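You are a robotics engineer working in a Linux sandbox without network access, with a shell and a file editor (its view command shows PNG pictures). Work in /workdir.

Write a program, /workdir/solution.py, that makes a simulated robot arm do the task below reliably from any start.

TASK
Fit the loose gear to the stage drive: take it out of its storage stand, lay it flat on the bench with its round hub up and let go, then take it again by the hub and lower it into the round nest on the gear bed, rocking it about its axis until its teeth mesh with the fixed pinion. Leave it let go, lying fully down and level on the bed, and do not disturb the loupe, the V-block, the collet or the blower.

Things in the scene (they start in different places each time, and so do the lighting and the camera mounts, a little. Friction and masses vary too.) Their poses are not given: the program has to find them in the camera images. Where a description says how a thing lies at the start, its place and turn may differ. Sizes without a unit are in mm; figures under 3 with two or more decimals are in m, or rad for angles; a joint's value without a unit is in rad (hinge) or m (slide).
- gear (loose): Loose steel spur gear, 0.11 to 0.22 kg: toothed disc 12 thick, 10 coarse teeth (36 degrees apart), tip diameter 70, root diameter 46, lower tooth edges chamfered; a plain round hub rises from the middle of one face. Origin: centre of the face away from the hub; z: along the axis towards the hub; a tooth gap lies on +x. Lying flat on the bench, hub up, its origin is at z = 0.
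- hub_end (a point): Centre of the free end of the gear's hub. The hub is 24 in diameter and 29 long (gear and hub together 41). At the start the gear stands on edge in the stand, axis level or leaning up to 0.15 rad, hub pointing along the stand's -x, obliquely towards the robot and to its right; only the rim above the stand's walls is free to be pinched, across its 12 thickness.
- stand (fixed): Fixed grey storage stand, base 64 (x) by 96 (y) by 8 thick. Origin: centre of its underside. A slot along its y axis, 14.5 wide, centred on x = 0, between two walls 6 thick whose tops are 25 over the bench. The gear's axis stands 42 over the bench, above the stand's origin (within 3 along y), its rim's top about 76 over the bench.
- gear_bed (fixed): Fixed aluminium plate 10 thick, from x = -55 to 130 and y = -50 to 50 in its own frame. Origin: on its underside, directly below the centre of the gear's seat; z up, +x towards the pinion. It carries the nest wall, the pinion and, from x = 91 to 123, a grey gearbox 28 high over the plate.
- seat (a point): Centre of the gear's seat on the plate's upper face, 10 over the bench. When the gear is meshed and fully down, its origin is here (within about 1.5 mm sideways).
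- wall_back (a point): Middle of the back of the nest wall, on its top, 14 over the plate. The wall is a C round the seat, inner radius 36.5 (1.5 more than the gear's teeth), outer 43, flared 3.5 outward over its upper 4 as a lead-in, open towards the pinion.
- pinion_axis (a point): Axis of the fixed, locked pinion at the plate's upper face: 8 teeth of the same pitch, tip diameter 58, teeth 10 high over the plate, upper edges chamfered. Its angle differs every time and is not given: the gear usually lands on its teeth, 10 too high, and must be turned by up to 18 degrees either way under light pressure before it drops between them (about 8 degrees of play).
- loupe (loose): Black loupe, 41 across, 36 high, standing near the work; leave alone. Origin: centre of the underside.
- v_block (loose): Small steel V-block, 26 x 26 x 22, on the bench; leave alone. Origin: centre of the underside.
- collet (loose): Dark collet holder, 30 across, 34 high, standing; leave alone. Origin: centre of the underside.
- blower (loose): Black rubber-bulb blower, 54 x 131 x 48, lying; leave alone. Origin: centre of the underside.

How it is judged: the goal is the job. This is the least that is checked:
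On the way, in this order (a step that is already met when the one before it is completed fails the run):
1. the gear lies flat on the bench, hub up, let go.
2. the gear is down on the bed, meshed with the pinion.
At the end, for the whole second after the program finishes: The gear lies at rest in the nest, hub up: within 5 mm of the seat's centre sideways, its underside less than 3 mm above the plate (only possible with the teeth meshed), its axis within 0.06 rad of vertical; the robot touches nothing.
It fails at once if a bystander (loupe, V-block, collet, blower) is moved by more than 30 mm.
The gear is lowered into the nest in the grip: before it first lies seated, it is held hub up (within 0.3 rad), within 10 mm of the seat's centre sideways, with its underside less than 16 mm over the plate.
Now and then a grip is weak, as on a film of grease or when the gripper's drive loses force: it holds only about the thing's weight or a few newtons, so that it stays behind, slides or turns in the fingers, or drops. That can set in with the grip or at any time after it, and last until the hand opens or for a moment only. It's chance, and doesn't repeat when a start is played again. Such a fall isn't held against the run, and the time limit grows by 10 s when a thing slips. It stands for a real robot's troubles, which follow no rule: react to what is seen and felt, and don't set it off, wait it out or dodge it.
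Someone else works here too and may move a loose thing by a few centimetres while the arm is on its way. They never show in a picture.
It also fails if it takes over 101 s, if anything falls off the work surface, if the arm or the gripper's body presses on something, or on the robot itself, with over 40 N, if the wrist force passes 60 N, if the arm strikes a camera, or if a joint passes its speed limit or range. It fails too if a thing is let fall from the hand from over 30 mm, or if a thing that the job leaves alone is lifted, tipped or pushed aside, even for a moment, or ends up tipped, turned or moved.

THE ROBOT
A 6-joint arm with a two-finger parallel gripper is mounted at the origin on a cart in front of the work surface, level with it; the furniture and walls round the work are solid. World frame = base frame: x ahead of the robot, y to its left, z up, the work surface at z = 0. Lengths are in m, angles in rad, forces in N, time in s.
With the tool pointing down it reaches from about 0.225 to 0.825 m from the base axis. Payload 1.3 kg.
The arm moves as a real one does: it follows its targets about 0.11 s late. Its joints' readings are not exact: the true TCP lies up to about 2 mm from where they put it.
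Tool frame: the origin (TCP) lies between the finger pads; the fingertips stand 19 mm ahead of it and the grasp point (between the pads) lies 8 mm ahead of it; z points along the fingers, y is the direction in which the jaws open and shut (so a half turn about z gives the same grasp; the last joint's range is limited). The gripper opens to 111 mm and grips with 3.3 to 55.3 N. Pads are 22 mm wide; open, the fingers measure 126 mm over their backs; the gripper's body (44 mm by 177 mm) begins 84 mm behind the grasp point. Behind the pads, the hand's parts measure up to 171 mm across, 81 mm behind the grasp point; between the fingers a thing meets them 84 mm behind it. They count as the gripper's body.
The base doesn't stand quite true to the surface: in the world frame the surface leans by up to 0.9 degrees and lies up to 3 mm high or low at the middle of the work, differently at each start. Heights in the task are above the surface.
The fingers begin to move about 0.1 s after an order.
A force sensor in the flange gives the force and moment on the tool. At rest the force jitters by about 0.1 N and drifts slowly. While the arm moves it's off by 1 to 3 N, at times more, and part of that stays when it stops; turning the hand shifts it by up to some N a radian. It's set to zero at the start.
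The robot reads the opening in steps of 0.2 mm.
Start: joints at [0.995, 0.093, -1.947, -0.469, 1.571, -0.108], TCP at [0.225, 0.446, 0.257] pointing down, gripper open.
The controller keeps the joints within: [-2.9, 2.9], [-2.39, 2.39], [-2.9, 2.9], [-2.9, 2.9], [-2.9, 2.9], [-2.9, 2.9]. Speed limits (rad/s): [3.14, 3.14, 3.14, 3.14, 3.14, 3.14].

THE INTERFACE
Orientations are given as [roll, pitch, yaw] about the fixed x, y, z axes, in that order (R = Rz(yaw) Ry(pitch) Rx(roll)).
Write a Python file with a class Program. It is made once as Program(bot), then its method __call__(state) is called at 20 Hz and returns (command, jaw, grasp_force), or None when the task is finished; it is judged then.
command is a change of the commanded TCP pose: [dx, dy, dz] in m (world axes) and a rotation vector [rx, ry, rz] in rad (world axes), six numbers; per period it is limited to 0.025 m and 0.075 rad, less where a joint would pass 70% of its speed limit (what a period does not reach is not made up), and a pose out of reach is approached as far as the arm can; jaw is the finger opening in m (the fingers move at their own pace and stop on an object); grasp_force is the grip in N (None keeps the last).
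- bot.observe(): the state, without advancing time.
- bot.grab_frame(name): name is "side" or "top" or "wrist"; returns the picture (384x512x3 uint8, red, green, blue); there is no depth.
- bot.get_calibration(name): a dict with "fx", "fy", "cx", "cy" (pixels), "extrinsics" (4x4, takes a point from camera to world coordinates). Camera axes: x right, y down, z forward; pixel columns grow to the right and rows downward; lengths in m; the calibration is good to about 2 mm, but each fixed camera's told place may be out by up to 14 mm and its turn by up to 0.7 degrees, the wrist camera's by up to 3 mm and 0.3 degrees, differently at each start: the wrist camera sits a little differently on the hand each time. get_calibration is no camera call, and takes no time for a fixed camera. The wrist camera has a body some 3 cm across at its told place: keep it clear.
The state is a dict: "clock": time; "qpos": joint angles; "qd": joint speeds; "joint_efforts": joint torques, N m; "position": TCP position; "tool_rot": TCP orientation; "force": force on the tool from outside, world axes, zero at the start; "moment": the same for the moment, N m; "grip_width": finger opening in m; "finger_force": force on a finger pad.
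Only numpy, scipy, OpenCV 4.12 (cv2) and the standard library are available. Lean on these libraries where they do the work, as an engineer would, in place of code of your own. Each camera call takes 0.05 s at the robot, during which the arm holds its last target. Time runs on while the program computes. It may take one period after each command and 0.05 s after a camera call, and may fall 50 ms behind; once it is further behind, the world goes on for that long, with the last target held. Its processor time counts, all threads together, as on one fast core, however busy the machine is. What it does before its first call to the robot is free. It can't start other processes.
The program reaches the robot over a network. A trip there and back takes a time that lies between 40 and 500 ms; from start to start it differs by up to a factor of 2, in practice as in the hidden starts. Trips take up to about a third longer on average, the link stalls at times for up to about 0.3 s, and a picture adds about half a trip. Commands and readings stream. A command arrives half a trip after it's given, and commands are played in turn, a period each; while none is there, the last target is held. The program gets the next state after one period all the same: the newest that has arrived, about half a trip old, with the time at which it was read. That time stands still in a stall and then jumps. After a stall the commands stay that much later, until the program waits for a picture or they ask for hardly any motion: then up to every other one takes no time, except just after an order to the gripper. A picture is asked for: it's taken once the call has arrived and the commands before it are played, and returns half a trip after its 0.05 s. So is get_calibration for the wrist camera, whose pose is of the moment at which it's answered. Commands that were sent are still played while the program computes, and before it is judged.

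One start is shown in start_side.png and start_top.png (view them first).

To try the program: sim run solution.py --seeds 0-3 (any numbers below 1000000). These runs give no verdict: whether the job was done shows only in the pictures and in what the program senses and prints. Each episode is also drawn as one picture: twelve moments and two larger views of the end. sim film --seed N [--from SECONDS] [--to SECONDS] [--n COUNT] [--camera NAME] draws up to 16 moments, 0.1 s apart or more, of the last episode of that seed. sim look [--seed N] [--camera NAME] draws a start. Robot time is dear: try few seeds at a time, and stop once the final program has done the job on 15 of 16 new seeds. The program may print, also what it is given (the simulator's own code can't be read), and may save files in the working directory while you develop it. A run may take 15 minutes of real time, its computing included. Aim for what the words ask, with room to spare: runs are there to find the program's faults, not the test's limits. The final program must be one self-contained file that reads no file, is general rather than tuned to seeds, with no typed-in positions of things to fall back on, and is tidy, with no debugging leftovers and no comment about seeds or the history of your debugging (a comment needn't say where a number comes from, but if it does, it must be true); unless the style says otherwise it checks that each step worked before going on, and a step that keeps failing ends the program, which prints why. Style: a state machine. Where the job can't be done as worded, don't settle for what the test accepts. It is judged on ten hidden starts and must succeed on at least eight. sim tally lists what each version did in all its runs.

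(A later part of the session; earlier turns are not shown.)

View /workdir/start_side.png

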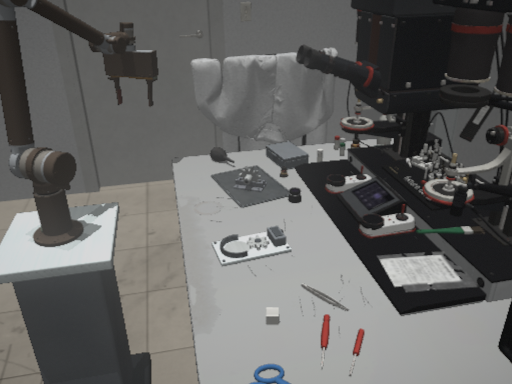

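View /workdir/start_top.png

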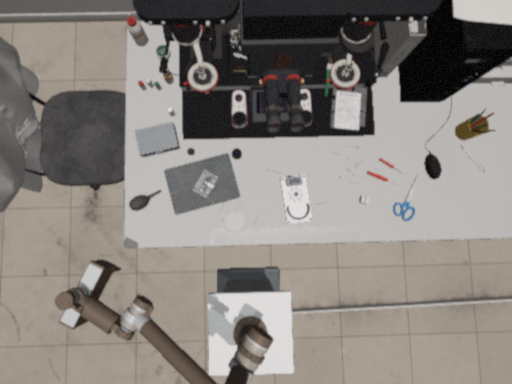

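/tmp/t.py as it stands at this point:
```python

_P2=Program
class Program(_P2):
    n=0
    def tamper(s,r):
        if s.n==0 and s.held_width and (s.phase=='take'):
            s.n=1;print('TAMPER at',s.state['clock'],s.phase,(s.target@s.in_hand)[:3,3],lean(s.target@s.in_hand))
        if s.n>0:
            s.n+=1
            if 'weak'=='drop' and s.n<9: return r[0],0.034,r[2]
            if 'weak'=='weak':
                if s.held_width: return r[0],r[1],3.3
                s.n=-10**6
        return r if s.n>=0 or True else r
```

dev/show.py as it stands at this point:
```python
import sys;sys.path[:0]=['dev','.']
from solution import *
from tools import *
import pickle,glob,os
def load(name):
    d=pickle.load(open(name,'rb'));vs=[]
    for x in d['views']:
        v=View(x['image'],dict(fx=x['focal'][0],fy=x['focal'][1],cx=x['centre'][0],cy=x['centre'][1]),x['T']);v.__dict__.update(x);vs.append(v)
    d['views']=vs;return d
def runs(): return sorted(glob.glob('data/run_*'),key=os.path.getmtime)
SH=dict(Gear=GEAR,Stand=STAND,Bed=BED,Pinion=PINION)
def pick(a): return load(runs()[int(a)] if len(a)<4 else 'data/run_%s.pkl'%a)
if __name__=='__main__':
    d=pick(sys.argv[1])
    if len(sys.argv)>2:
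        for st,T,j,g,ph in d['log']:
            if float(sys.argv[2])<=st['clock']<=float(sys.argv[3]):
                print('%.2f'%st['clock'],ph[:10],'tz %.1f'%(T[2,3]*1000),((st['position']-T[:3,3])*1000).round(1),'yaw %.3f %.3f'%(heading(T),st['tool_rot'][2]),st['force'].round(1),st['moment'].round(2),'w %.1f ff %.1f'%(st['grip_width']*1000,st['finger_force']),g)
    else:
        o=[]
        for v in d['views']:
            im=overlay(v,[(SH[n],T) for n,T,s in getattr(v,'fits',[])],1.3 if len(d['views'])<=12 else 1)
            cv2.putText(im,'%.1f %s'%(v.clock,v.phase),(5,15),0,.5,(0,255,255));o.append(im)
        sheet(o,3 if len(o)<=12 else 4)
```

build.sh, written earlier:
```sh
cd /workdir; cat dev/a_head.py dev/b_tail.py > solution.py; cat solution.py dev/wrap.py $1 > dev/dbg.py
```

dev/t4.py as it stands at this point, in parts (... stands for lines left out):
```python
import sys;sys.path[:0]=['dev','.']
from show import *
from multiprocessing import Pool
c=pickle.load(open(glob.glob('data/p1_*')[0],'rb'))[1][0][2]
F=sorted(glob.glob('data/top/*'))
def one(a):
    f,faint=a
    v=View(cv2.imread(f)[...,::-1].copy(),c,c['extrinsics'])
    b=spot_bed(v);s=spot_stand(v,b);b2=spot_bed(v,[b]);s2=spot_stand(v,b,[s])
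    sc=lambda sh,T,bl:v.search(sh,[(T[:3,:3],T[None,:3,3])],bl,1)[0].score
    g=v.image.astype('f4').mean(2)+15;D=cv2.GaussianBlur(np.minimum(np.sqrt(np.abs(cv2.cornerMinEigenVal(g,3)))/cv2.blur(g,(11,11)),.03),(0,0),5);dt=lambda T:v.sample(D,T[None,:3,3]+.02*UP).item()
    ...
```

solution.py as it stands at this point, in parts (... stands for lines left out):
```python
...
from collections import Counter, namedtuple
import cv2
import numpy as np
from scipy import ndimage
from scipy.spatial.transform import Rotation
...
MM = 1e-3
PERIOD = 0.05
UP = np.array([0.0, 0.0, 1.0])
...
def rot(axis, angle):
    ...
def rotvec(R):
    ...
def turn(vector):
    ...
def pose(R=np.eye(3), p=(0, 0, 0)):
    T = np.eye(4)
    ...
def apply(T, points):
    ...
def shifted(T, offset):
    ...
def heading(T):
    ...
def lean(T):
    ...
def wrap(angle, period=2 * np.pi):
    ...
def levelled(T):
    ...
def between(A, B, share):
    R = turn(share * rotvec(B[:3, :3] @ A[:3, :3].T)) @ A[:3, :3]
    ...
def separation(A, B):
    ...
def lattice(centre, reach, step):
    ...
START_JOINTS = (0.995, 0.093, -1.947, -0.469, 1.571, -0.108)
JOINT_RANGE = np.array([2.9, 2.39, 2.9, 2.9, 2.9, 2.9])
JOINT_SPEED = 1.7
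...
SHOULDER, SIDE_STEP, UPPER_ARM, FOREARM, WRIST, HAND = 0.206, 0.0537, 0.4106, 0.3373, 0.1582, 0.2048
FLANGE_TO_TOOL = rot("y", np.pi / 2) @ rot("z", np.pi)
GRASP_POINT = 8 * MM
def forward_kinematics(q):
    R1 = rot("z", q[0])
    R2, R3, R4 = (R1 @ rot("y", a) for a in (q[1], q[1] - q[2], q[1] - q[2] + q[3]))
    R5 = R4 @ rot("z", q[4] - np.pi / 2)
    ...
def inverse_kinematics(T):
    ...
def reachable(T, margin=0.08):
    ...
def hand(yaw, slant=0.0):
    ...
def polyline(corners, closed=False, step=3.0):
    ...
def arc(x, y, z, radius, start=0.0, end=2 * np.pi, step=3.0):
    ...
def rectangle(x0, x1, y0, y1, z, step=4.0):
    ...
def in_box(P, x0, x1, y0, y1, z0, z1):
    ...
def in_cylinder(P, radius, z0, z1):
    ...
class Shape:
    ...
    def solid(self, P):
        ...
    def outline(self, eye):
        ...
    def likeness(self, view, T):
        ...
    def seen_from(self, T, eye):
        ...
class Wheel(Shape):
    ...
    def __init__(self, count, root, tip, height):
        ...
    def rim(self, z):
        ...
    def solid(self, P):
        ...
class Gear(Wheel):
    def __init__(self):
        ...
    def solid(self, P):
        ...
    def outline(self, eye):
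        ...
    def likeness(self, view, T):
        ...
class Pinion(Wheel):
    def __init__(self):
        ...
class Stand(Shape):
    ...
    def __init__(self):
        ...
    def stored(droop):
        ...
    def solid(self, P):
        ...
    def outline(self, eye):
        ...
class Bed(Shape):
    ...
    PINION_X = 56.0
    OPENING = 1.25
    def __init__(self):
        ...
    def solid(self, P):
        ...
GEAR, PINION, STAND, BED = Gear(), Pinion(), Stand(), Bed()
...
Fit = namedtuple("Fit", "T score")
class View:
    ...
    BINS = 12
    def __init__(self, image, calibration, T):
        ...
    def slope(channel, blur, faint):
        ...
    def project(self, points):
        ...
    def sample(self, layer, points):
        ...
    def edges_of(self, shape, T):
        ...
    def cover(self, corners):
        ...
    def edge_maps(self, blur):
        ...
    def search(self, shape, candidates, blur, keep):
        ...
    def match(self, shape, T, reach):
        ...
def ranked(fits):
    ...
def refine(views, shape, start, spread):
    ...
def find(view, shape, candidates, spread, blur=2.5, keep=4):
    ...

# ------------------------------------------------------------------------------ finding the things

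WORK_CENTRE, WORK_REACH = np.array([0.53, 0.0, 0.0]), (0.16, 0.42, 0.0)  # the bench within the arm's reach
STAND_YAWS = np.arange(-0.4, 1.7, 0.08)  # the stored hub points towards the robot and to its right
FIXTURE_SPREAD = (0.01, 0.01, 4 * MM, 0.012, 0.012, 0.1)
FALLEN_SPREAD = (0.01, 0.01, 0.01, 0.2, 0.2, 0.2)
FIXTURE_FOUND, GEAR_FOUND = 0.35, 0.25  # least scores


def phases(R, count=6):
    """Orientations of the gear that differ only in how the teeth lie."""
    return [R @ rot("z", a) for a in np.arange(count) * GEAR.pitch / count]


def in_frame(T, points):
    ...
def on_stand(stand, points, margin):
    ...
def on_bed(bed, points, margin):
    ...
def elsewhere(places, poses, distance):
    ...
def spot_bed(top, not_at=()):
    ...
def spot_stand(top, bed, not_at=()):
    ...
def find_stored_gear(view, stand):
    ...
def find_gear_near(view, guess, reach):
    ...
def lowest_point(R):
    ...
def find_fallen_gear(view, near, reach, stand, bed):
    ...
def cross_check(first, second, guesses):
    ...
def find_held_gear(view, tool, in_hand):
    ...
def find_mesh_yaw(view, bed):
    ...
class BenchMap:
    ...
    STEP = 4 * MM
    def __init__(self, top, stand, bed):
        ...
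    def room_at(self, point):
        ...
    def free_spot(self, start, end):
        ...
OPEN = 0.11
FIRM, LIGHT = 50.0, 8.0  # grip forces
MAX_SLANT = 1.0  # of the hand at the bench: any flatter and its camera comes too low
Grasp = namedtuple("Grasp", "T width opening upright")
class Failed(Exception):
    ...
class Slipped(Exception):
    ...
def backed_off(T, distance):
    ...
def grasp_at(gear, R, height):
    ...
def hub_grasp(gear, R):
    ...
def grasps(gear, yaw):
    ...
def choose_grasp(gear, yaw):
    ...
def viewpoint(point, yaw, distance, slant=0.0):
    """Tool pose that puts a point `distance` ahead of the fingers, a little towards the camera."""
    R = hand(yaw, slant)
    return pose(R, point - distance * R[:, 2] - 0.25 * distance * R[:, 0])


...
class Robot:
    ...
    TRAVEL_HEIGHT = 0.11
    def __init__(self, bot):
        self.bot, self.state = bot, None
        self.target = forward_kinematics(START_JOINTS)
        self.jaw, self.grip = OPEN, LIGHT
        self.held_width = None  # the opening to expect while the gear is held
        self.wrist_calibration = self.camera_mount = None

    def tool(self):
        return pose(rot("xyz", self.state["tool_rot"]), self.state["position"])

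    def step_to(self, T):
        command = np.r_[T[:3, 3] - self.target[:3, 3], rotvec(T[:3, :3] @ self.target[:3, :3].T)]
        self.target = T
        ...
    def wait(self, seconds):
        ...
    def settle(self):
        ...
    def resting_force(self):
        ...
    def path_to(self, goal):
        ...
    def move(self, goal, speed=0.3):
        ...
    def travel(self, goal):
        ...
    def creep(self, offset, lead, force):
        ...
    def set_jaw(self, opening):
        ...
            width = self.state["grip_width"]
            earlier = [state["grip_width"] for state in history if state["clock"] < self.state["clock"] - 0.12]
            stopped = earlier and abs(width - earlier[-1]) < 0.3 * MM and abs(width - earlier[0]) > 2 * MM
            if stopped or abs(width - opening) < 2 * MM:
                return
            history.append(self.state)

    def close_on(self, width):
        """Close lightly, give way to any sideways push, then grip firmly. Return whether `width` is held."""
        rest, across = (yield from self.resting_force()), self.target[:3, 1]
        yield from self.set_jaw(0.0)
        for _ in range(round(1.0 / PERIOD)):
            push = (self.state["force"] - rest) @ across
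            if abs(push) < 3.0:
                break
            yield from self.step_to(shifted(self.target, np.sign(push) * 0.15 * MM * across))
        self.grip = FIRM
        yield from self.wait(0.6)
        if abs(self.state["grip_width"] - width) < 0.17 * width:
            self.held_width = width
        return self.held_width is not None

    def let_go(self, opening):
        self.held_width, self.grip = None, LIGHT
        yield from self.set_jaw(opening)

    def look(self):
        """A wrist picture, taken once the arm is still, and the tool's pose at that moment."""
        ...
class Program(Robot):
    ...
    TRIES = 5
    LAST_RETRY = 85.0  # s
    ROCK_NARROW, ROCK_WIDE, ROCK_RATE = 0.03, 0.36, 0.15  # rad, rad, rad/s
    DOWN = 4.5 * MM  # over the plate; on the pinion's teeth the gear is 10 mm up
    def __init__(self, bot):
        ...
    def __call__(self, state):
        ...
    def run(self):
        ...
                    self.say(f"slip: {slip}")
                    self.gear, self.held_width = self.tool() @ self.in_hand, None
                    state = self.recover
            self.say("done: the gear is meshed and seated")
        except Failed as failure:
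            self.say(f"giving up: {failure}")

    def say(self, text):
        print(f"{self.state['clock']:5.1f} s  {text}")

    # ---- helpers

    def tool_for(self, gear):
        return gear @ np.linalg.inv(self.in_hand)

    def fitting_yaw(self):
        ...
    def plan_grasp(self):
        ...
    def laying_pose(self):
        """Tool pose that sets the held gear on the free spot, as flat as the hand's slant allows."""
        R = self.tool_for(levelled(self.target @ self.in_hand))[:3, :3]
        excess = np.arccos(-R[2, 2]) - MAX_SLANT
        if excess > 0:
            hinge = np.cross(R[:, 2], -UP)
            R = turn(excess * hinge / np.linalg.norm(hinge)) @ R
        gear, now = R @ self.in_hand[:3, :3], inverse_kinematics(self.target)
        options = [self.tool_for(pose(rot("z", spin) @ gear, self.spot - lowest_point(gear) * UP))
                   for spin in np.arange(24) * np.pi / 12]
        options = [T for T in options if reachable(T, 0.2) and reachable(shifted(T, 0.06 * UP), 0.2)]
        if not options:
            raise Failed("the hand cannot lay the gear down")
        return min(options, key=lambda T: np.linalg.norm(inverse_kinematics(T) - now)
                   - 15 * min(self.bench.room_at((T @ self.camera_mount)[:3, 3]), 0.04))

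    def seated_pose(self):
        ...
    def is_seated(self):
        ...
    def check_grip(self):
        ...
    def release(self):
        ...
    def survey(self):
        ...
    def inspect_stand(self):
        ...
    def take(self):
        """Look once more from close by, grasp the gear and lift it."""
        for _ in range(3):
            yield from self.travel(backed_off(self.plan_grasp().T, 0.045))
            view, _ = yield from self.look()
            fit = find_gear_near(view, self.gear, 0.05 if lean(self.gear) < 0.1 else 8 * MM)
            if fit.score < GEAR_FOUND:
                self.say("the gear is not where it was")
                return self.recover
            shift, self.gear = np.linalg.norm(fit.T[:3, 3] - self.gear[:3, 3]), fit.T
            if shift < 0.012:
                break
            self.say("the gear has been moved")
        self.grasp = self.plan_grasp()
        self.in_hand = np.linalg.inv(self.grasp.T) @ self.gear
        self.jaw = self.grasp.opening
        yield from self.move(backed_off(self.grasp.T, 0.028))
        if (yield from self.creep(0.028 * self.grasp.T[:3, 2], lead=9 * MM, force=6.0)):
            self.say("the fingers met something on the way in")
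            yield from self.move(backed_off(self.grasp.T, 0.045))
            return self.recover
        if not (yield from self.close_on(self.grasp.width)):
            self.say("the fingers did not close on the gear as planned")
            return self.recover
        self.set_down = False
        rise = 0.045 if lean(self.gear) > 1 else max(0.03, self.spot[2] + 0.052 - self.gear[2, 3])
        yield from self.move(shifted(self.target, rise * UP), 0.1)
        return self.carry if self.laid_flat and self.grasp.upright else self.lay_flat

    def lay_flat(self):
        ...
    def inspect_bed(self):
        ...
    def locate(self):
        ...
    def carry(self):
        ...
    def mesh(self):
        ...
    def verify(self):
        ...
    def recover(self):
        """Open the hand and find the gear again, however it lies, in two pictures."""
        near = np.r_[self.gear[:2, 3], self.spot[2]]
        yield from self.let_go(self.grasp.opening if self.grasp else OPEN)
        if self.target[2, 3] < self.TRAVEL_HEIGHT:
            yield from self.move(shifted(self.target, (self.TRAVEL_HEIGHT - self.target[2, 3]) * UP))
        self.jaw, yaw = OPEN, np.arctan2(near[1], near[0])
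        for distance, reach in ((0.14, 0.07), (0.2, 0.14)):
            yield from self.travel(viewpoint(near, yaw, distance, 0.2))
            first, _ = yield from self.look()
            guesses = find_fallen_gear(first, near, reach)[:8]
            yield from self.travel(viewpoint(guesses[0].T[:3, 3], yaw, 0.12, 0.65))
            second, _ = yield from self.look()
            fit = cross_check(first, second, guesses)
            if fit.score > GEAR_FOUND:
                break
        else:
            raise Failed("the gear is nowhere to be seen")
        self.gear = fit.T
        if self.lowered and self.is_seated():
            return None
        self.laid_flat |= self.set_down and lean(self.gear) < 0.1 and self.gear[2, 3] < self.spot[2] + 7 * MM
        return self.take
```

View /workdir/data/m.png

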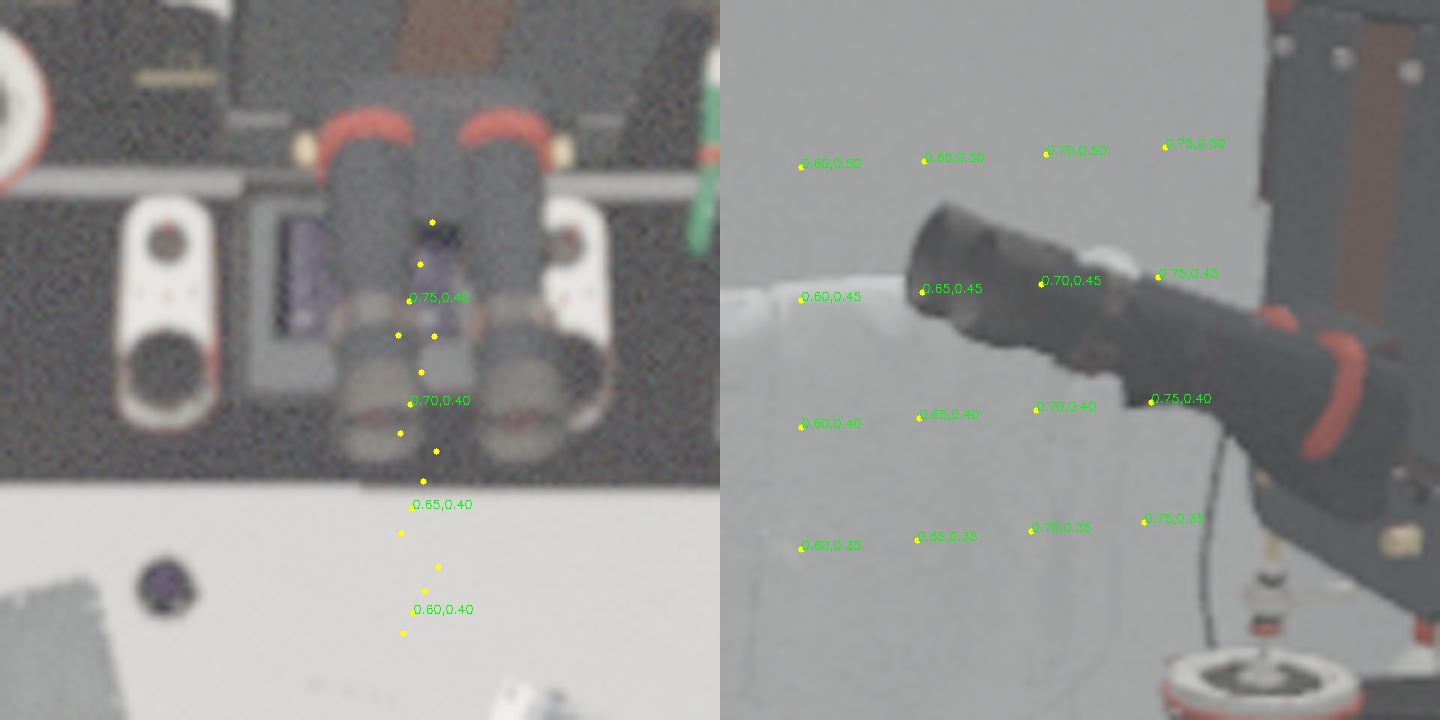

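```bash
cd /workdir; python3 - <<'E'
s=open('/workdir/dev/b_tail.py').read()
i=s.index("        self.jaw, yaw = OPEN, np.arctan2");j=s.index("        self.gear = fit.T\n        if self.lowered")
s=s[:i]+'''        self.jaw, yaw = OPEN, np.arctan2(near[1], near[0])
        for turned, distance, reach in ((0.0, 0.16, 0.11), (0.5, 0.2, 0.18)):
            yield from self.travel(viewpoint(near, yaw + turned, distance, 0.2))
            first, _ = yield from self.look()
            guesses = find_fallen_gear(first, near, reach, self.stand, self.bed)[:10]
            fit = guesses[0]
            if fit.score > GEAR_PLAIN and lean(fit.T) < 0.5:
                break
            yield from self.travel(viewpoint(fit.T[:3, 3], yaw, 0.12, 0.65))
            second, _ = yield from self.look()
            fit = cross_check(first, second, guesses)
            if fit.score > GEAR_CONFIRMED:
                break
        else:
            raise Failed("the gear is nowhere to be seen")
'''+s[j:]
s=s.replace('''FIXTURE_FOUND, GEAR_FOUND = 0.35, 0.25  # least scores
''','''# Least scores: for a fixture, for the gear where it is expected, and for a lost gear in two pictures or in one.
FIXTURE_FOUND, GEAR_FOUND, GEAR_CONFIRMED, GEAR_PLAIN = 0.38, 0.24, 0.3, 0.5
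''')
s=s.replace('''    R = hand(yaw, slant)
    return pose(R, point - distance * R[:, 2] - 0.25 * distance * R[:, 0])
''','''    for less in np.arange(0, 1, 0.1):
        R = hand(yaw, slant - less)
        T = pose(R, point - distance * R[:, 2] - 0.25 * distance * R[:, 0])
        if reachable(T):
            return T
    raise Failed(f"the camera cannot be brought over {point.round(3)}")
''').replace('''a little towards the camera."""''','''a little towards the camera, slanted if it can be."""''')
i=s.index("    def close_on(self");j=s.index("    def let_go(")
s=s[:i]+'''    def close_on(self, grasp):
        """Close lightly, give way to any sideways push, then grip firmly. Return whether the gear is held."""
        rest, across = (yield from self.resting_force()), self.target[:3, 1]
        for tries_left in (1, 0):
            yield from self.set_jaw(0.0)
            for _ in range(round(1.0 / PERIOD)):
                push = (self.state["force"] - rest) @ across
                if abs(push) < 3.0:
                    break
                yield from self.step_to(shifted(self.target, np.sign(push) * 0.15 * MM * across))
            self.grip = FIRM
            for _ in range(round(1.2 / PERIOD)):
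                yield from self.wait(PERIOD)
                firm = self.state["finger_force"] > 0.8 * FIRM
                if firm:
                    break
            if abs(self.state["grip_width"] - grasp.width) > 0.17 * grasp.width:
                return False
            if firm or not tries_left:
                break
            self.say("the grip does not reach its force; gripping anew")
            yield from self.let_go(grasp.opening)
        self.held_width = grasp.width
        return True

'''+s[j:]
s=s.replace("self.close_on(self.grasp.width)","self.close_on(self.grasp)")
say='''    def say(self, text):
        print(f"{self.state['clock']:5.1f} s  {text}")

'''
s=s.replace(say,'').replace("    def tool(self):",say+"    def tool(self):")
s=s.replace("find the gear again, however it lies, in two pictures.","find the gear again, however it lies; unless it is plainly hub up, in two pictures.")
open('/workdir/dev/b_tail.py','w').write(s)
E
cat > dev/tamper_fall.py <<'E'

_P2=Program
class Program(_P2):
    n=0
    def lay_flat(s):
        if s.n: return (yield from super().lay_flat())
        s.n=1;g=s.target@s.in_hand;spin,tip,where=ARGS
        R=rot('z',spin)@turn(tip*s.target[:3,1])@g[:3,:3]
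        if where=='spot':
            p=s.spot+(0.03,0,0)
            yield from s.move(s.tool_for(pose(turn(tip*s.target[:3,1])@g[:3,:3],p+.085*UP)))
            yield from s.move(s.tool_for(pose(R,p+.085*UP)));yield from s.move(s.tool_for(pose(R,p+.043*UP)))
        else: yield from s.move(s.tool_for(pose(R,g[:3,3]+where*s.stand[:3,0]-.012*UP)))
        print('TAMPER',lean(s.target@s.in_hand));yield from s.wait(.5);s.jaw=.04;yield from s.wait(.4);s.jaw=0;yield from s.wait(2)
E
mk(){ sed "s|ARGS|$2|" dev/tamper_fall.py > /tmp/t.py; sh dev/build.sh /tmp/t.py; cp dev/dbg.py dev/dbg_$1.py; }
mk a "0,-.15,'spot'"; mk b "0,-.6,0.0"; mk c "0,-.25,-.012"
i=12; for t in a b c; do sim run dev/dbg_$t.py --seeds $i | grep -v "fit Pinion" > data/out_$t.txt; i=$((i+1)); done; cat data/out_[abc].txt
```

```text
seed 12: ran (16.78 s, 0.67 s of it while the program computed)
  peaks (forces smoothed over 0.04 s; joint_speed as a share of its limit): {'wrist_N': 3.26, 'joint_speed': 0.53}
  printed:
      0.0 s  survey
      0.6 s  inspect_stand
          fit Stand 0.64 p=[583.1 202.5  -0.4] z=[-0.002 -0.005  1.   ] yaw=0.622 cpu=0.10
          fit Gear 0.49 p=[584.6 202.1  42.2] z=[-0.809 -0.573 -0.132] yaw=-2.517 cpu=0.06
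      4.0 s  take
          fit Gear 0.43 p=[585.1 203.2  42.6] z=[-0.805 -0.574 -0.153] yaw=-2.509 cpu=0.06
     10.6 s  lay_flat
    TAMPER 1.5742198352662298
     15.3 s  done: the gear is meshed and seated
    data/run_215131720.pkl spot [ 0.43    0.004  -0.0004]
seed 12 drawn, picture: /workdir/pics/film_15_12.png
1 run
seed 13: ran (52.22 s, 3.42 s of it while the program computed)
  peaks (forces smoothed over 0.04 s; joint_speed as a share of its limit): {'wrist_N': 10.46, 'joint_speed': 0.52}
  printed:
      0.0 s  survey
      0.6 s  inspect_stand
          fit Stand 0.67 p=[575.8 222.4  -0.4] z=[ 0.001 -0.001  1.   ] yaw=0.548 cpu=0.15
          fit Gear 0.45 p=[577.  223.1  42.3] z=[-0.844 -0.521 -0.127] yaw=-2.533 cpu=0.06
      4.3 s  take
          fit Gear 0.43 p=[577.9 223.6  42.7] z=[-0.843 -0.515 -0.154] yaw=-2.507 cpu=0.06
     11.1 s  lay_flat
    TAMPER 1.1252897969701317
     13.5 s  slip: the fingers have closed
     13.5 s  recover
          fallen Gear 0.71 p=[527.9 192.4   8.6] z=[-0.069 -0.054  0.996] yaw=3.054 cpu=1.58
     15.7 s  take
          fit Gear 0.69 p=[528.1 192.3   8.2] z=[-0.069 -0.052  0.996] yaw=3.053 cpu=0.08
     23.3 s  lay_flat
          fit Gear 0.50 p=[550.4 -60.9  30. ] z=[-0.007 -0.001  1.   ] yaw=2.528 cpu=0.06
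          fit Gear 0.50 p=[550.9 -60.8  31. ] z=[-0.004 -0.003  1.   ] yaw=2.527 cpu=0.13
          in hand [ 0.6  0.6 36.8] moved [ 0.6  0.6 -0.2] [0.002 0.007 0.002]
          release z-spot 2.1 slant 0.01 cam [ 0.6338 -0.0585  0.1839]
     29.7 s  inspect_bed
          fit Bed 0.80 p=[ 516.3 -218.    10.7] z=[ 0.01  -0.003  1.   ] yaw=-0.216 cpu=0.07
     32.7 s  locate
          fit Gear 0.66 p=[551.4 -59.3   1.3] z=[ 0.009 -0.002  1.   ] yaw=2.538 cpu=0.10
     34.8 s  take
          fit Gear 0.59 p=[551.6 -59.2   1.8] z=[ 0.012 -0.004  1.   ] yaw=2.537 cpu=0.07
     41.7 s  carry
          fit Gear 0.53 p=[ 515.6 -217.5   36.5] z=[ 0.011 -0.009  1.   ] yaw=2.578 cpu=0.06
          fit Gear 0.54 p=[ 515.7 -217.8   37.9] z=[ 0.009 -0.019  1.   ] yaw=2.577 cpu=0.13
          in hand [-0.2  0.8 37.3] moved [-0.2  0.8  0.3] [-0.002 -0.006  0.001]
     43.9 s  mesh
          release at [1.7 0.4 0.7] turn 0.026
     49.6 s  verify
          fit Gear 0.60 p=[ 517.  -217.7   11.4] z=[ 0.011 -0.007  1.   ] yaw=2.593 cpu=0.06
          seated? [0.3 0.5 0.6] lean 0.003
     50.7 s  done: the gear is meshed and seated
    data/run_215175086.pkl spot [ 0.55   -0.06    0.0013]
seed 13 drawn, picture: /workdir/pics/film_16_13.png
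1 run
seed 14: ran (66.53 s, 6.54 s of it while the program computed)
  peaks (forces smoothed over 0.04 s; joint_speed as a share of its limit): {'wrist_N': 12.82, 'joint_speed': 0.53}
  printed:
      0.0 s  survey
      0.7 s  inspect_stand
          fit Stand 0.64 p=[580.  106.3  -1.6] z=[-0.004  0.005  1.   ] yaw=0.089 cpu=0.12
          fit Gear 0.39 p=[581.  107.   41.1] z=[-0.987 -0.091 -0.129] yaw=1.881 cpu=0.06
      3.9 s  take
          fit Gear 0.36 p=[581.8 106.5  41.3] z=[-0.988 -0.064 -0.142] yaw=1.797 cpu=0.06
     10.7 s  lay_flat
    TAMPER 1.4637376685355872
     12.6 s  slip: the fingers have closed
     12.6 s  recover
          fallen Gear 0.34 p=[605.4 117.1  44.1] z=[-0.955 -0.046 -0.292] yaw=-0.931 cpu=1.37
          cross Gear 0.27 p=[578.9  59.1  61.3] z=[-0.066  0.979 -0.191] yaw=-2.830 cpu=0.15
          fallen Gear 0.46 p=[439.6 101.1  32.4] z=[ 0.785  0.004 -0.619] yaw=-3.122 cpu=2.34
          cross Gear 0.48 p=[439.7 101.2  32.4] z=[ 0.793  0.005 -0.609] yaw=2.283 cpu=0.14
     26.2 s  take
          fit Gear 0.47 p=[438.2 101.2  33.8] z=[ 0.797  0.001 -0.604] yaw=2.279 cpu=0.06
     35.8 s  lay_flat
          fit Gear 0.58 p=[434.   -6.1  44.6] z=[-0.001 -0.399  0.917] yaw=-0.912 cpu=0.07
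          fit Gear 0.58 p=[434.1  -6.   44.7] z=[-0.    -0.399  0.917] yaw=-0.911 cpu=0.14
          in hand [-5.2 -0.2  6.5] moved [ 0.8 -0.1 -2.4] [ 0.     0.009 -0.001]
          release z-spot 12.2 slant 1.00 cam [0.4497 0.0733 0.1662]
     43.7 s  inspect_bed
          fit Bed 0.76 p=[ 453.8 -170.5   10.2] z=[-0.002  0.002  1.   ] yaw=0.322 cpu=0.09
     46.6 s  locate
          fit Gear 0.67 p=[429.6  -8.1  -0.6] z=[-0.009  0.002  1.   ] yaw=-0.934 cpu=0.10
     48.4 s  take
          fit Gear 0.65 p=[429.6  -8.4  -0.2] z=[-0.01   0.006  1.   ] yaw=-0.932 cpu=0.06
     54.1 s  the grip does not reach its force; gripping anew
     56.4 s  carry
          fit Gear 0.56 p=[ 453.8 -170.7   36.4] z=[ 0.003 -0.004  1.   ] yaw=-1.067 cpu=0.06
          fit Gear 0.56 p=[ 453.7 -170.6   36.5] z=[ 0.004 -0.007  1.   ] yaw=-1.067 cpu=0.15
          in hand [-0. -0. 37.] moved [-0. -0. -0.] [-0.003 -0.008 -0.001]
     58.5 s  mesh
          release at [ 1.6 -1.1  0.5] turn 0.013
     64.1 s  verify
          fit Gear 0.56 p=[ 455.5 -170.9   11. ] z=[-0.009  0.001  1.   ] yaw=-0.448 cpu=0.06
          seated? [ 1.2 -0.6  0.5] lean 0.006
     65.0 s  done: the gear is meshed and seated
    data/run_215227376.pkl spot [ 0.434  -0.008  -0.0006]
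seed 14 drawn, picture: /workdir/pics/film_17_14.png
1 run
```

```bash
cd /workdir; sed -i 's/- 15 \* min(self.bench.room_at((T @ self.camera_mount)\[:3, 3\]), 0.04))/- 12 * min(self.bench.room_at((T @ self.camera_mount)[:3, 3]), 0.06))/' dev/b_tail.py; sh dev/build.sh
cat > dev/t6.py <<'E'
import sys;sys.path[:0]=['dev','.']
from show import *
from multiprocessing import Pool
c=pickle.load(open(glob.glob('data/p1_*')[0],'rb'))[1][0][2];mount=load(runs()[-1])['mount']
def one(a):
    f,k=a;rng=np.random.default_rng(k)
    v=View(cv2.imread(f)[...,::-1].copy(),c,c['extrinsics']);P=Program(None)
    P.bed=spot_bed(v);s=spot_stand(v,P.bed);P.stand=pose(rot('z',rng.uniform(0,1.35)),s[:3,3]-(rng.uniform(0,.02),0,0));P.camera_mount=mount
    P.bench=BenchMap(v,P.stand,P.bed);P.spot=P.bench.free_spot(P.stand[:3,3],P.bed[:3,3]);P.gear=P.stand@STAND.stored(.15);P.state={'grip_width':.024}
    def go(g):
        Ts=[P.target]
        for _ in g: Ts.append(P.target)
        q=np.array([inverse_kinematics(T) for T in Ts]);qs.append(np.abs(np.diff(q,axis=0)).max()/.05)
        rs.append(max(separation(a,b)[1] for a,b in zip(Ts,Ts[1:])))
        j4.append((SHOULDER+UPPER_ARM*np.cos(q[:,1])+FOREARM*np.cos(q[:,1]-q[:,2])).min());q5.append(np.abs(q[:,4]-np.pi/2).max())
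        return Ts
    qs=[];rs=[];j4=[];q5=[]
    go(P.travel(viewpoint(P.stand[:3,3],.64,.14,.2)));g=P.plan_grasp();A=go(P.travel(backed_off(g.T,.045)))
    P.in_hand=np.linalg.inv(g.T)@P.gear;P.target=shifted(g.T,.045*UP);L=P.laying_pose()
    Ts=go(P.move(shifted(L,.055*UP)));low=min((T@P.in_hand)[2,3]+lowest_point((T@P.in_hand)[:3,:3]) for T in Ts);cam=min((T@mount)[2,3] for T in Ts)
    B=go(P.travel(viewpoint(apply(P.bed,(.025,0,0)),P.fitting_yaw(),.1)))
    C=go(P.travel(viewpoint(P.spot,P.fitting_yaw(),.1)))
    return [np.arccos(-g.T[2,2]),low,cam,(L@mount)[2,3],P.bench.room_at((L@mount)[:3,3]),lean(L@P.in_hand),min(T[2,3] for T in A),min(T[2,3] for T in B+C),max(qs),max(rs),min(j4),max(q5),len(Ts)*.05,len(B)*.05,max((T[:3,3]-HAND*T[:3,2])[0] for T in Ts+B+C)]
F=sorted(glob.glob('data/top/*'))
with Pool(4) as P: R=np.array(P.map(one,[(f,k) for k,f in enumerate(F*2)]))
for n,x in zip('slant gearlow campath camlay camroom resid tcpA tcpB qspeed rot j4 q5 tlay tbed wristx'.split(),R.T): print(n,np.percentile(x,[0,5,50,95,100]))
E
OMP_NUM_THREADS=1 OPENBLAS_NUM_THREADS=1 python3 dev/t6.py
sed "s|ARGS|0,-.1,'spot'|; s|p+.043\*UP|p+.05*UP|; s|s.jaw=.04;yield from s.wait(.4)|s.jaw=.06;yield from s.wait(.6);yield from s.move(shifted(s.target,.06*UP))|" dev/tamper_fall.py > /tmp/t.py; sh dev/build.sh /tmp/t.py; cp dev/dbg.py dev/dbg_a.py
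cat > /tmp/t.py <<'E'

_P2=Program
class Program(_P2):
    n=0
    def locate(s):
        r=yield from super().locate();s.gear=shifted(s.gear,(.025,-.025,0));print('TAMPER shift');return r
    def mesh(s):
        if s.n: return (yield from super().mesh())
        s.n=1;print('TAMPER early release');s.lowered=True
        yield from s.move(s.tool_for(shifted(s.seated_pose()@pose(rot('z',.31)),.011*UP)));yield from s.settle();yield from s.release();return s.verify
E
sh dev/build.sh /tmp/t.py; cp dev/dbg.py dev/dbg_b.py
i=15; for t in a b; do sim run dev/dbg_$t.py --seeds $i | grep -v "fit Pinion" > data/out_$t.txt; i=$((i+1)); done; cat data/out_[ab].txt
```

```text
slant [0.75 0.8  0.8  0.8  0.8 ]
gearlow [0.0346 0.0346 0.0349 0.0356 0.0369]
campath [0.1078 0.1166 0.1166 0.1166 0.1166]
camlay [0.0528 0.0616 0.0616 0.0616 0.0616]
camroom [0.0243 0.0367 0.064  0.08   0.1   ]
resid [0. 0. 0. 0. 0.]
tcpA [0.0748 0.0748 0.0748 0.0748 0.0767]
tcpB [0.07   0.0762 0.0867 0.0933 0.0933]
qspeed [1.1238 1.173  1.6263 1.6881 1.6968]
rot [0.0617 0.0637 0.0645 0.0648 0.065 ]
j4 [0.104  0.1044 0.128  0.1929 0.2106]
q5 [0.7202 0.7755 0.8932 0.9202 0.9473]
tlay [2.1  2.15 2.3  2.75 3.3 ]
tbed [1.5    1.6    4.35   5.2325 5.55  ]
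wristx [0.4565 0.4824 0.5486 0.6124 0.64  ]
seed 15: ran (65.73 s, 3.12 s of it while the program computed)
  peaks (forces smoothed over 0.04 s; joint_speed as a share of its limit): {'wrist_N': 8.84, 'joint_speed': 0.52}
  printed:
      0.0 s  survey
      0.7 s  inspect_stand
          fit Stand 0.64 p=[607.5 125.3  -0.8] z=[-0.006 -0.005  1.   ] yaw=0.744 cpu=0.10
          fit Gear 0.44 p=[608.3 126.7  41.9] z=[-0.734 -0.662 -0.151] yaw=-2.299 cpu=0.06
      4.8 s  take
          fit Gear 0.47 p=[608.8 126.9  42.2] z=[-0.722 -0.666 -0.185] yaw=-2.301 cpu=0.06
     12.0 s  lay_flat
    TAMPER 1.656738148760919
     15.8 s  slip: the fingers have closed
     15.8 s  recover
          fallen Gear 0.36 p=[477.9 -50.8  34.2] z=[ 0.763 -0.254 -0.595] yaw=2.701 cpu=0.96
          cross Gear 0.43 p=[478.7 -51.1  30.8] z=[ 0.728 -0.301 -0.616] yaw=2.705 cpu=0.15
     21.4 s  take
          fit Gear 0.52 p=[479.1 -50.7  31.7] z=[ 0.722 -0.314 -0.616] yaw=2.699 cpu=0.06
     31.5 s  lay_flat
          fit Gear 0.52 p=[466.2 -45.   46.7] z=[0.065 0.409 0.91 ] yaw=1.431 cpu=0.07
          fit Gear 0.51 p=[466.5 -44.2  45.3] z=[0.059 0.412 0.909] yaw=1.425 cpu=0.16
          in hand [-4.5 -3.6  6.1] moved [ 1.4 -3.6 -2.7] [-0.009  0.008  0.009]
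          release z-spot 10.5 slant 1.00 cam [ 0.4471 -0.1229  0.1655]
     40.1 s  inspect_bed
          fit Bed 0.73 p=[ 552.7 -206.4    6.8] z=[ 0.001 -0.006  1.   ] yaw=-0.413 cpu=0.09
     45.7 s  locate
          fit Gear 0.70 p=[477.2 -44.   -1.6] z=[-0.008 -0.012  1.   ] yaw=1.428 cpu=0.10
     47.7 s  take
          fit Gear 0.66 p=[477.1 -44.8  -1.7] z=[-0.005 -0.016  1.   ] yaw=1.428 cpu=0.08
     53.5 s  carry
          fit Gear 0.58 p=[ 557.1 -204.8   33.7] z=[-0.004 -0.015  1.   ] yaw=1.581 cpu=0.06
          fit Gear 0.55 p=[ 557.3 -204.2   32.5] z=[-0.005 -0.013  1.   ] yaw=1.580 cpu=0.14
          in hand [-0.3 -3.6 36.2] moved [-0.3 -3.6 -0.8] [ 0.002 -0.006  0.014]
     57.0 s  mesh
          release at [ 2.1 -0.4  0.6] turn -0.017
     63.2 s  verify
          fit Gear 0.65 p=[ 554.4 -206.2    7.2] z=[-0.006 -0.019  1.   ] yaw=1.591 cpu=0.07
          seated? [1.4 0.2 0.1] lean 0.014
     64.2 s  done: the gear is meshed and seated
    data/run_215332830.pkl spot [ 0.47   -0.044  -0.0016]
seed 15 drawn, picture: /workdir/pics/film_18_15.png
1 run
seed 16: ran (66.83 s, 5.39 s of it while the program computed)
  peaks (forces smoothed over 0.04 s; joint_speed as a share of its limit): {'wrist_N': 6.07, 'joint_speed': 0.51}
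  printed:
      0.0 s  survey
      0.8 s  inspect_stand
          fit Stand 0.66 p=[600.6 241.7  -0.6] z=[0.001 0.001 1.   ] yaw=0.770 cpu=0.14
          fit Gear 0.41 p=[601.6 244.1  42. ] z=[-0.714 -0.688 -0.129] yaw=-2.306 cpu=0.06
      4.0 s  take
          fit Gear 0.35 p=[602.  243.1  42.3] z=[-0.709 -0.69  -0.145] yaw=-2.319 cpu=0.06
     11.2 s  lay_flat
          fit Gear 0.51 p=[551.8 -74.9  28.8] z=[ 0.011 -0.02   1.   ] yaw=2.089 cpu=0.06
          fit Gear 0.43 p=[555.4 -81.6  26.4] z=[ 0.018 -0.014  1.   ] yaw=2.082 cpu=0.16
          in hand [28.1 -1.3 27.2] moved [ 1.6 -1.3 -1.1] [-0.012  0.023 -0.009]
          release z-spot 6.4 slant 0.94 cam [0.4584 0.0668 0.0649]
     18.7 s  inspect_bed
          fit Bed 0.72 p=[ 568.1 -233.4   15.6] z=[0.002 0.002 1.   ] yaw=-0.139 cpu=0.08
     24.3 s  locate
          fit Gear 0.68 p=[568.1 -71.1   3.9] z=[-0.001  0.001  1.   ] yaw=2.275 cpu=0.11
    TAMPER shift
     26.6 s  take
          fit Gear 0.62 p=[568.2 -71.3   5.5] z=[0.003 0.005 1.   ] yaw=2.278 cpu=0.07
     29.3 s  the gear has been moved
          fit Gear 0.64 p=[567.9 -71.3   5.3] z=[ 0.005 -0.002  1.   ] yaw=2.278 cpu=0.08
     36.2 s  carry
          fit Gear 0.53 p=[ 569.  -234.1   41.4] z=[0.001 0.005 1.   ] yaw=2.154 cpu=0.06
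          fit Gear 0.51 p=[ 569.  -234.3   42. ] z=[0.001 0.003 1.   ] yaw=2.154 cpu=0.14
          in hand [-0.1 -1.3 37.3] moved [-0.1 -1.3  0.3] [ 0.001  0.002 -0.005]
     38.7 s  mesh
    TAMPER early release
          release at [ 0.1  1.1 11.1] turn 0.313
     40.9 s  verify
          fit Gear 0.37 p=[ 570.7 -233.8   28.6] z=[-0.054  0.001  0.999] yaw=2.475 cpu=0.06
          seated? [ 3.3 -0.5 13.2] lean 0.056
     42.1 s  the gear is not seen to be seated
     42.1 s  recover
          fallen Gear 0.68 p=[ 569.5 -233.    20.2] z=[-0.157  0.048  0.986] yaw=2.473 cpu=2.93
          seated? [2.  0.1 4.8] lean 0.167
     45.4 s  take
          fit Gear 0.66 p=[ 573.3 -233.5   21.8] z=[-0.16   0.037  0.986] yaw=2.476 cpu=0.06
     56.2 s  carry
          fit Gear 0.55 p=[ 568.7 -233.2   41.3] z=[ 0.001 -0.001  1.   ] yaw=2.778 cpu=0.06
          fit Gear 0.54 p=[ 568.7 -233.5   42.3] z=[ 0.    -0.007  1.   ] yaw=2.777 cpu=0.15
          in hand [ 0.  -1.3 37.2] moved [ 0.  -1.3  0.2] [ 0.001 -0.005  0.001]
     57.9 s  mesh
          release at [ 1.9 -1.3  0.8] turn 0.006
     64.2 s  verify
          fit Gear 0.62 p=[ 569.  -234.3   16.2] z=[0.003 0.001 1.   ] yaw=2.795 cpu=0.06
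          seated? [ 1.  -0.7  0.6] lean 0.003
     65.3 s  done: the gear is meshed and seated
    data/run_215391656.pkl spot [ 0.554  -0.076   0.0039]
seed 16 drawn, picture: /workdir/pics/film_19_16.png
1 run
```

```bash
cd /workdir; sim film --seed 16 --from 17.4 --to 19.6 --n 12 --camera wrist;  python3 dev/show.py 215391656 17.2 19.4 | awk 'NR%2==0'| cut -c1-130; ls pics/part*
```

```text
picture: /workdir/pics/part_1_16.png
17.27 lay_flat tz 39.7 [-0.  -0.2  5. ] yaw 2.081 2.079 [2.6 1.8 3.3] [0.36 0.12 0.15] w 23.0 ff 50.0 50.0
17.34 lay_flat tz 44.7 [ 0.1 -0.3 -0. ] yaw 2.081 2.078 [2.4 2.3 4.7] [0.19 0.07 0.13] w 23.0 ff 50.0 50.0
17.39 lay_flat tz 44.7 [ 0.1 -0.3 -0.1] yaw 2.081 2.078 [2.2 2.1 5.5] [0.03 0.06 0.09] w 23.0 ff 50.0 50.0
17.54 lay_flat tz 44.7 [ 0.2 -0.1 -0.2] yaw 2.081 2.079 [3.4 1.9 7.6] [-0.24 -0.17  0.26] w 23.0 ff 50.0 50.0
17.64 lay_flat tz 44.7 [ 0.2 -0.1 -0.2] yaw 2.081 2.079 [2.8 1.7 8.8] [-0.45 -0.2   0.16] w 23.0 ff 50.0 50.0
17.74 lay_flat tz 44.7 [ 0.2 -0.1 -0.3] yaw 2.081 2.080 [1.4 1.9 8.2] [-0.32 -0.03  0.01] w 23.0 ff 50.0 8.0
17.81 lay_flat tz 44.7 [ 0.3 -0.1 -0.3] yaw 2.081 2.081 [1.3 1.7 8.7] [-0.39 -0.1  -0.03] w 23.0 ff 50.0 8.0
17.95 lay_flat tz 44.7 [ 0.3 -0.1 -0.2] yaw 2.081 2.081 [1.9 1.7 8.6] [-0.39 -0.14  0.06] w 23.0 ff 50.0 8.0
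18.03 lay_flat tz 44.7 [ 0.3 -0.1 -0.6] yaw 2.081 2.082 [2.4 1.7 8.8] [-0.38 -0.18  0.14] w 23.6 ff 8.0 8.0
18.12 lay_flat tz 44.7 [ 0.5  0.8 -2. ] yaw 2.081 2.079 [ 1.5 -0.   5.9] [ 0.01  0.05 -0.07] w 24.8 ff 0.5 8.0
18.24 lay_flat tz 44.7 [ 0.6  1.7 -5.1] yaw 2.081 2.080 [3.8 0.5 3.9] [0.24 0.04 0.13] w 41.0 ff 0.0 8.0
18.35 lay_flat tz 47.7 [ 0.5  2.5 -7.4] yaw 2.081 2.081 [2.9 1.4 3.3] [0.33 0.11 0.13] w 50.7 ff 0.0 8.0
18.47 lay_flat tz 66.3 [  0.6   2.2 -24.7] yaw 2.081 2.078 [2.9 1.4 3.1] [0.36 0.1  0.13] w 51.9 ff 0.0 8.0
18.56 lay_flat tz 88.8 [  0.7   2.1 -46.5] yaw 2.081 2.077 [3.  1.5 3.2] [0.34 0.1  0.13] w 51.9 ff 0.0 8.0
18.66 lay_flat tz 99.7 [  0.8   2.2 -57. ] yaw 2.081 2.076 [2.8 1.6 3.5] [0.34 0.09 0.15] w 51.9 ff 0.0 8.0
18.77 inspect_be tz 99.5 [ -0.1   2.  -53.5] yaw 2.074 2.080 [2.3 1.1 1.4] [0.44 0.17 0.14] w 51.9 ff 0.0 8.0
18.86 inspect_be tz 99.1 [ -0.6   2.3 -38.3] yaw 2.052 2.078 [1.9 1.3 2.8] [0.4  0.12 0.14] w 51.9 ff 0.0 8.0
18.95 inspect_be tz 98.4 [ -1.1   3.1 -17.2] yaw 2.016 2.073 [2.4 0.7 3.7] [0.32 0.08 0.13] w 51.9 ff 0.0 8.0
19.07 inspect_be tz 97.5 [-2.1  4.5  0.4] yaw 1.969 2.068 [2.4 1.8 3.6] [0.29 0.07 0.16] w 51.9 ff 0.0 8.0
19.16 inspect_be tz 96.4 [-4.3  6.   2.5] yaw 1.910 2.071 [2.5 1.4 3. ] [0.35 0.11 0.12] w 58.4 ff 0.0 8.0
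19.27 inspect_be tz 95.1 [-6.5  7.1  3.1] yaw 1.843 2.054 [2.7 1.4 3. ] [0.36 0.11 0.14] w 74.3 ff 0.0 8.0
19.36 inspect_be tz 93.7 [-8.9  8.1  3.6] yaw 1.769 2.027 [3.  2.  3.5] [0.35 0.07 0.16] w 88.9 ff 0.0 8.0
pics/part_0_10.png
pics/part_1_16.png
```

```bash
cd /workdir; sim film --seed 16 --from 19.4 --to 24.5 --n 16 --camera side; python3 dev/show.py 215391656 19.4 24 | awk 'NR%3==0'| cut -c1-130; python3 dev/show.py 215391656
```

View /workdir/pics/part_1_16.png

View /workdir/pics/part_2_16.png

```text
picture: /workdir/pics/part_2_16.png
19.53 inspect_be tz 90.3 [-12.1  11.    5. ] yaw 1.607 1.943 [3.1 1.1 3.5] [0.33 0.1  0.15] w 108.9 ff 0.0 8.0
19.72 inspect_be tz 87.6 [-12.7  12.4   5.2] yaw 1.480 1.821 [2.4 0.3 3.5] [0.3  0.09 0.11] w 109.9 ff 0.0 8.0
19.86 inspect_be tz 84.9 [-13.6  14.4   5.7] yaw 1.352 1.712 [1.9 1.1 2.9] [0.31 0.09 0.12] w 110.1 ff 0.0 8.0
20.02 inspect_be tz 82.2 [-13.8  15.9   5.6] yaw 1.224 1.581 [2.3 1.3 3.2] [0.3  0.09 0.11] w 110.1 ff 0.0 8.0
20.13 inspect_be tz 79.6 [-14.7  18.6   6. ] yaw 1.097 1.481 [2.  0.4 3.3] [0.28 0.1  0.1 ] w 110.1 ff 0.0 8.0
20.29 inspect_be tz 77.2 [-14.2  19.7   5.3] yaw 0.970 1.346 [1.2 0.4 3.6] [0.27 0.1  0.05] w 110.1 ff 0.0 8.0
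20.44 inspect_be tz 75.2 [-13.6  20.9   4.5] yaw 0.839 1.217 [1.2 0.8 2.6] [0.25 0.13 0.03] w 110.1 ff 0.0 8.0
20.61 inspect_be tz 73.6 [-12.2  21.2   3.1] yaw 0.704 1.075 [ 0.4 -0.   3. ] [0.24 0.12 0.01] w 110.1 ff 0.0 8.0
20.71 inspect_be tz 72.5 [-12.2  24.4   2.5] yaw 0.561 0.988 [ 0.  -0.5  2.8] [ 0.23  0.11 -0.01] w 110.1 ff 0.0 8.0
20.88 inspect_be tz 72.0 [-10.2  23.7   0.5] yaw 0.411 0.833 [ 0.1 -0.1  1.4] [ 0.22  0.14 -0.04] w 110.1 ff 0.0 8.0
21.05 inspect_be tz 72.0 [-8.7 22.8 -1.4] yaw 0.252 0.688 [-1.5 -0.6  1.9] [ 0.18  0.21 -0.07] w 110.1 ff 0.1 8.0
21.21 inspect_be tz 72.7 [-7.  22.4 -3.2] yaw 0.085 0.536 [-2.1  0.8  1.3] [ 0.23  0.17 -0.07] w 110.1 ff 0.0 8.0
21.34 inspect_be tz 73.9 [-5.6 23.1 -5.1] yaw -0.089 0.399 [-1.7 -0.5  1. ] [ 0.22  0.19 -0.09] w 110.1 ff 0.0 8.0
21.51 inspect_be tz 75.8 [-4.  21.7 -6.9] yaw -0.266 0.218 [-3.8  0.2 -0. ] [ 0.24  0.19 -0.12] w 110.1 ff 0.0 8.0
21.67 inspect_be tz 78.1 [-2.7 20.6 -8.6] yaw -0.443 0.036 [-2.6  2.   0.9] [ 0.25  0.18 -0.13] w 110.1 ff 0.0 8.0
21.80 inspect_be tz 81.0 [ -1.5  20.6 -10.3] yaw -0.616 -0.122 [-3.5  2.   0.9] [ 0.27  0.19 -0.15] w 110.1 ff 0.0 8.0
21.96 inspect_be tz 84.2 [ -0.5  19.1 -11.6] yaw -0.783 -0.310 [-3.8  1.9  0.3] [ 0.27  0.2  -0.15] w 110.1 ff 0.0 8.0
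22.12 inspect_be tz 87.6 [  0.2  17.5 -12.6] yaw -0.939 -0.492 [-3.5  3.1 -0.6] [ 0.28  0.2  -0.14] w 110.1 ff 0.0 8.0
22.27 inspect_be tz 91.3 [  0.8  16.5 -13.6] yaw -1.084 -0.659 [-3.8  3.7  0.2] [ 0.31  0.18 -0.16] w 110.1 ff 0.0 8.0
22.42 inspect_be tz 94.9 [  1.1  15.1 -14.1] yaw -1.216 -0.823 [-4.4  4.4 -0.2] [ 0.3   0.17 -0.16] w 110.1 ff 0.0 8.0
22.57 inspect_be tz 98.5 [  1.2  13.6 -14.2] yaw -1.334 -0.977 [-3.6  4.5 -0.7] [ 0.31  0.15 -0.12] w 110.1 ff 0.0 8.0
22.70 inspect_be tz 101.8 [  1.3  12.5 -14.3] yaw -1.437 -1.105 [-3.4  5.4  0.4] [ 0.33  0.16 -0.15] w 110.1 ff 0.0 8.0
22.86 inspect_be tz 104.7 [  0.8  10.6 -13.4] yaw -1.523 -1.243 [-1.7  5.7 -0.8] [ 0.32  0.13 -0.12] w 110.1 ff 0.0 8.0
23.02 inspect_be tz 107.1 [  0.    8.7 -12.2] yaw -1.591 -1.365 [-2.7  5.7  0.1] [ 0.28  0.11 -0.11] w 110.1 ff 0.0 8.0
23.17 inspect_be tz 108.8 [ -0.8   6.9 -10.7] yaw -1.639 -1.465 [-2.2  6.   0.1] [ 0.3   0.11 -0.12] w 110.1 ff 0.0 8.0
23.32 inspect_be tz 109.8 [-1.8  5.1 -8.9] yaw -1.666 -1.547 [-1.9  6.  -0. ] [ 0.28  0.09 -0.12] w 110.1 ff 0.0 8.0
23.46 inspect_be tz 110.0 [-2.8  3.3 -7. ] yaw -1.671 -1.609 [-1.3  6.6  0.4] [ 0.29  0.09 -0.09] w 110.1 ff 0.0 8.0
23.57 inspect_be tz 110.0 [-3.1  2.2 -5.5] yaw -1.671 -1.641 [-1.7  6.  -0.2] [ 0.28  0.08 -0.11] w 110.1 ff 0.0 8.0
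23.76 inspect_be tz 110.0 [-1.4  0.4 -1.6] yaw -1.671 -1.670 [-2.2  6.7  0.4] [ 0.28  0.08 -0.09] w 110.1 ff 0.0 8.0
```

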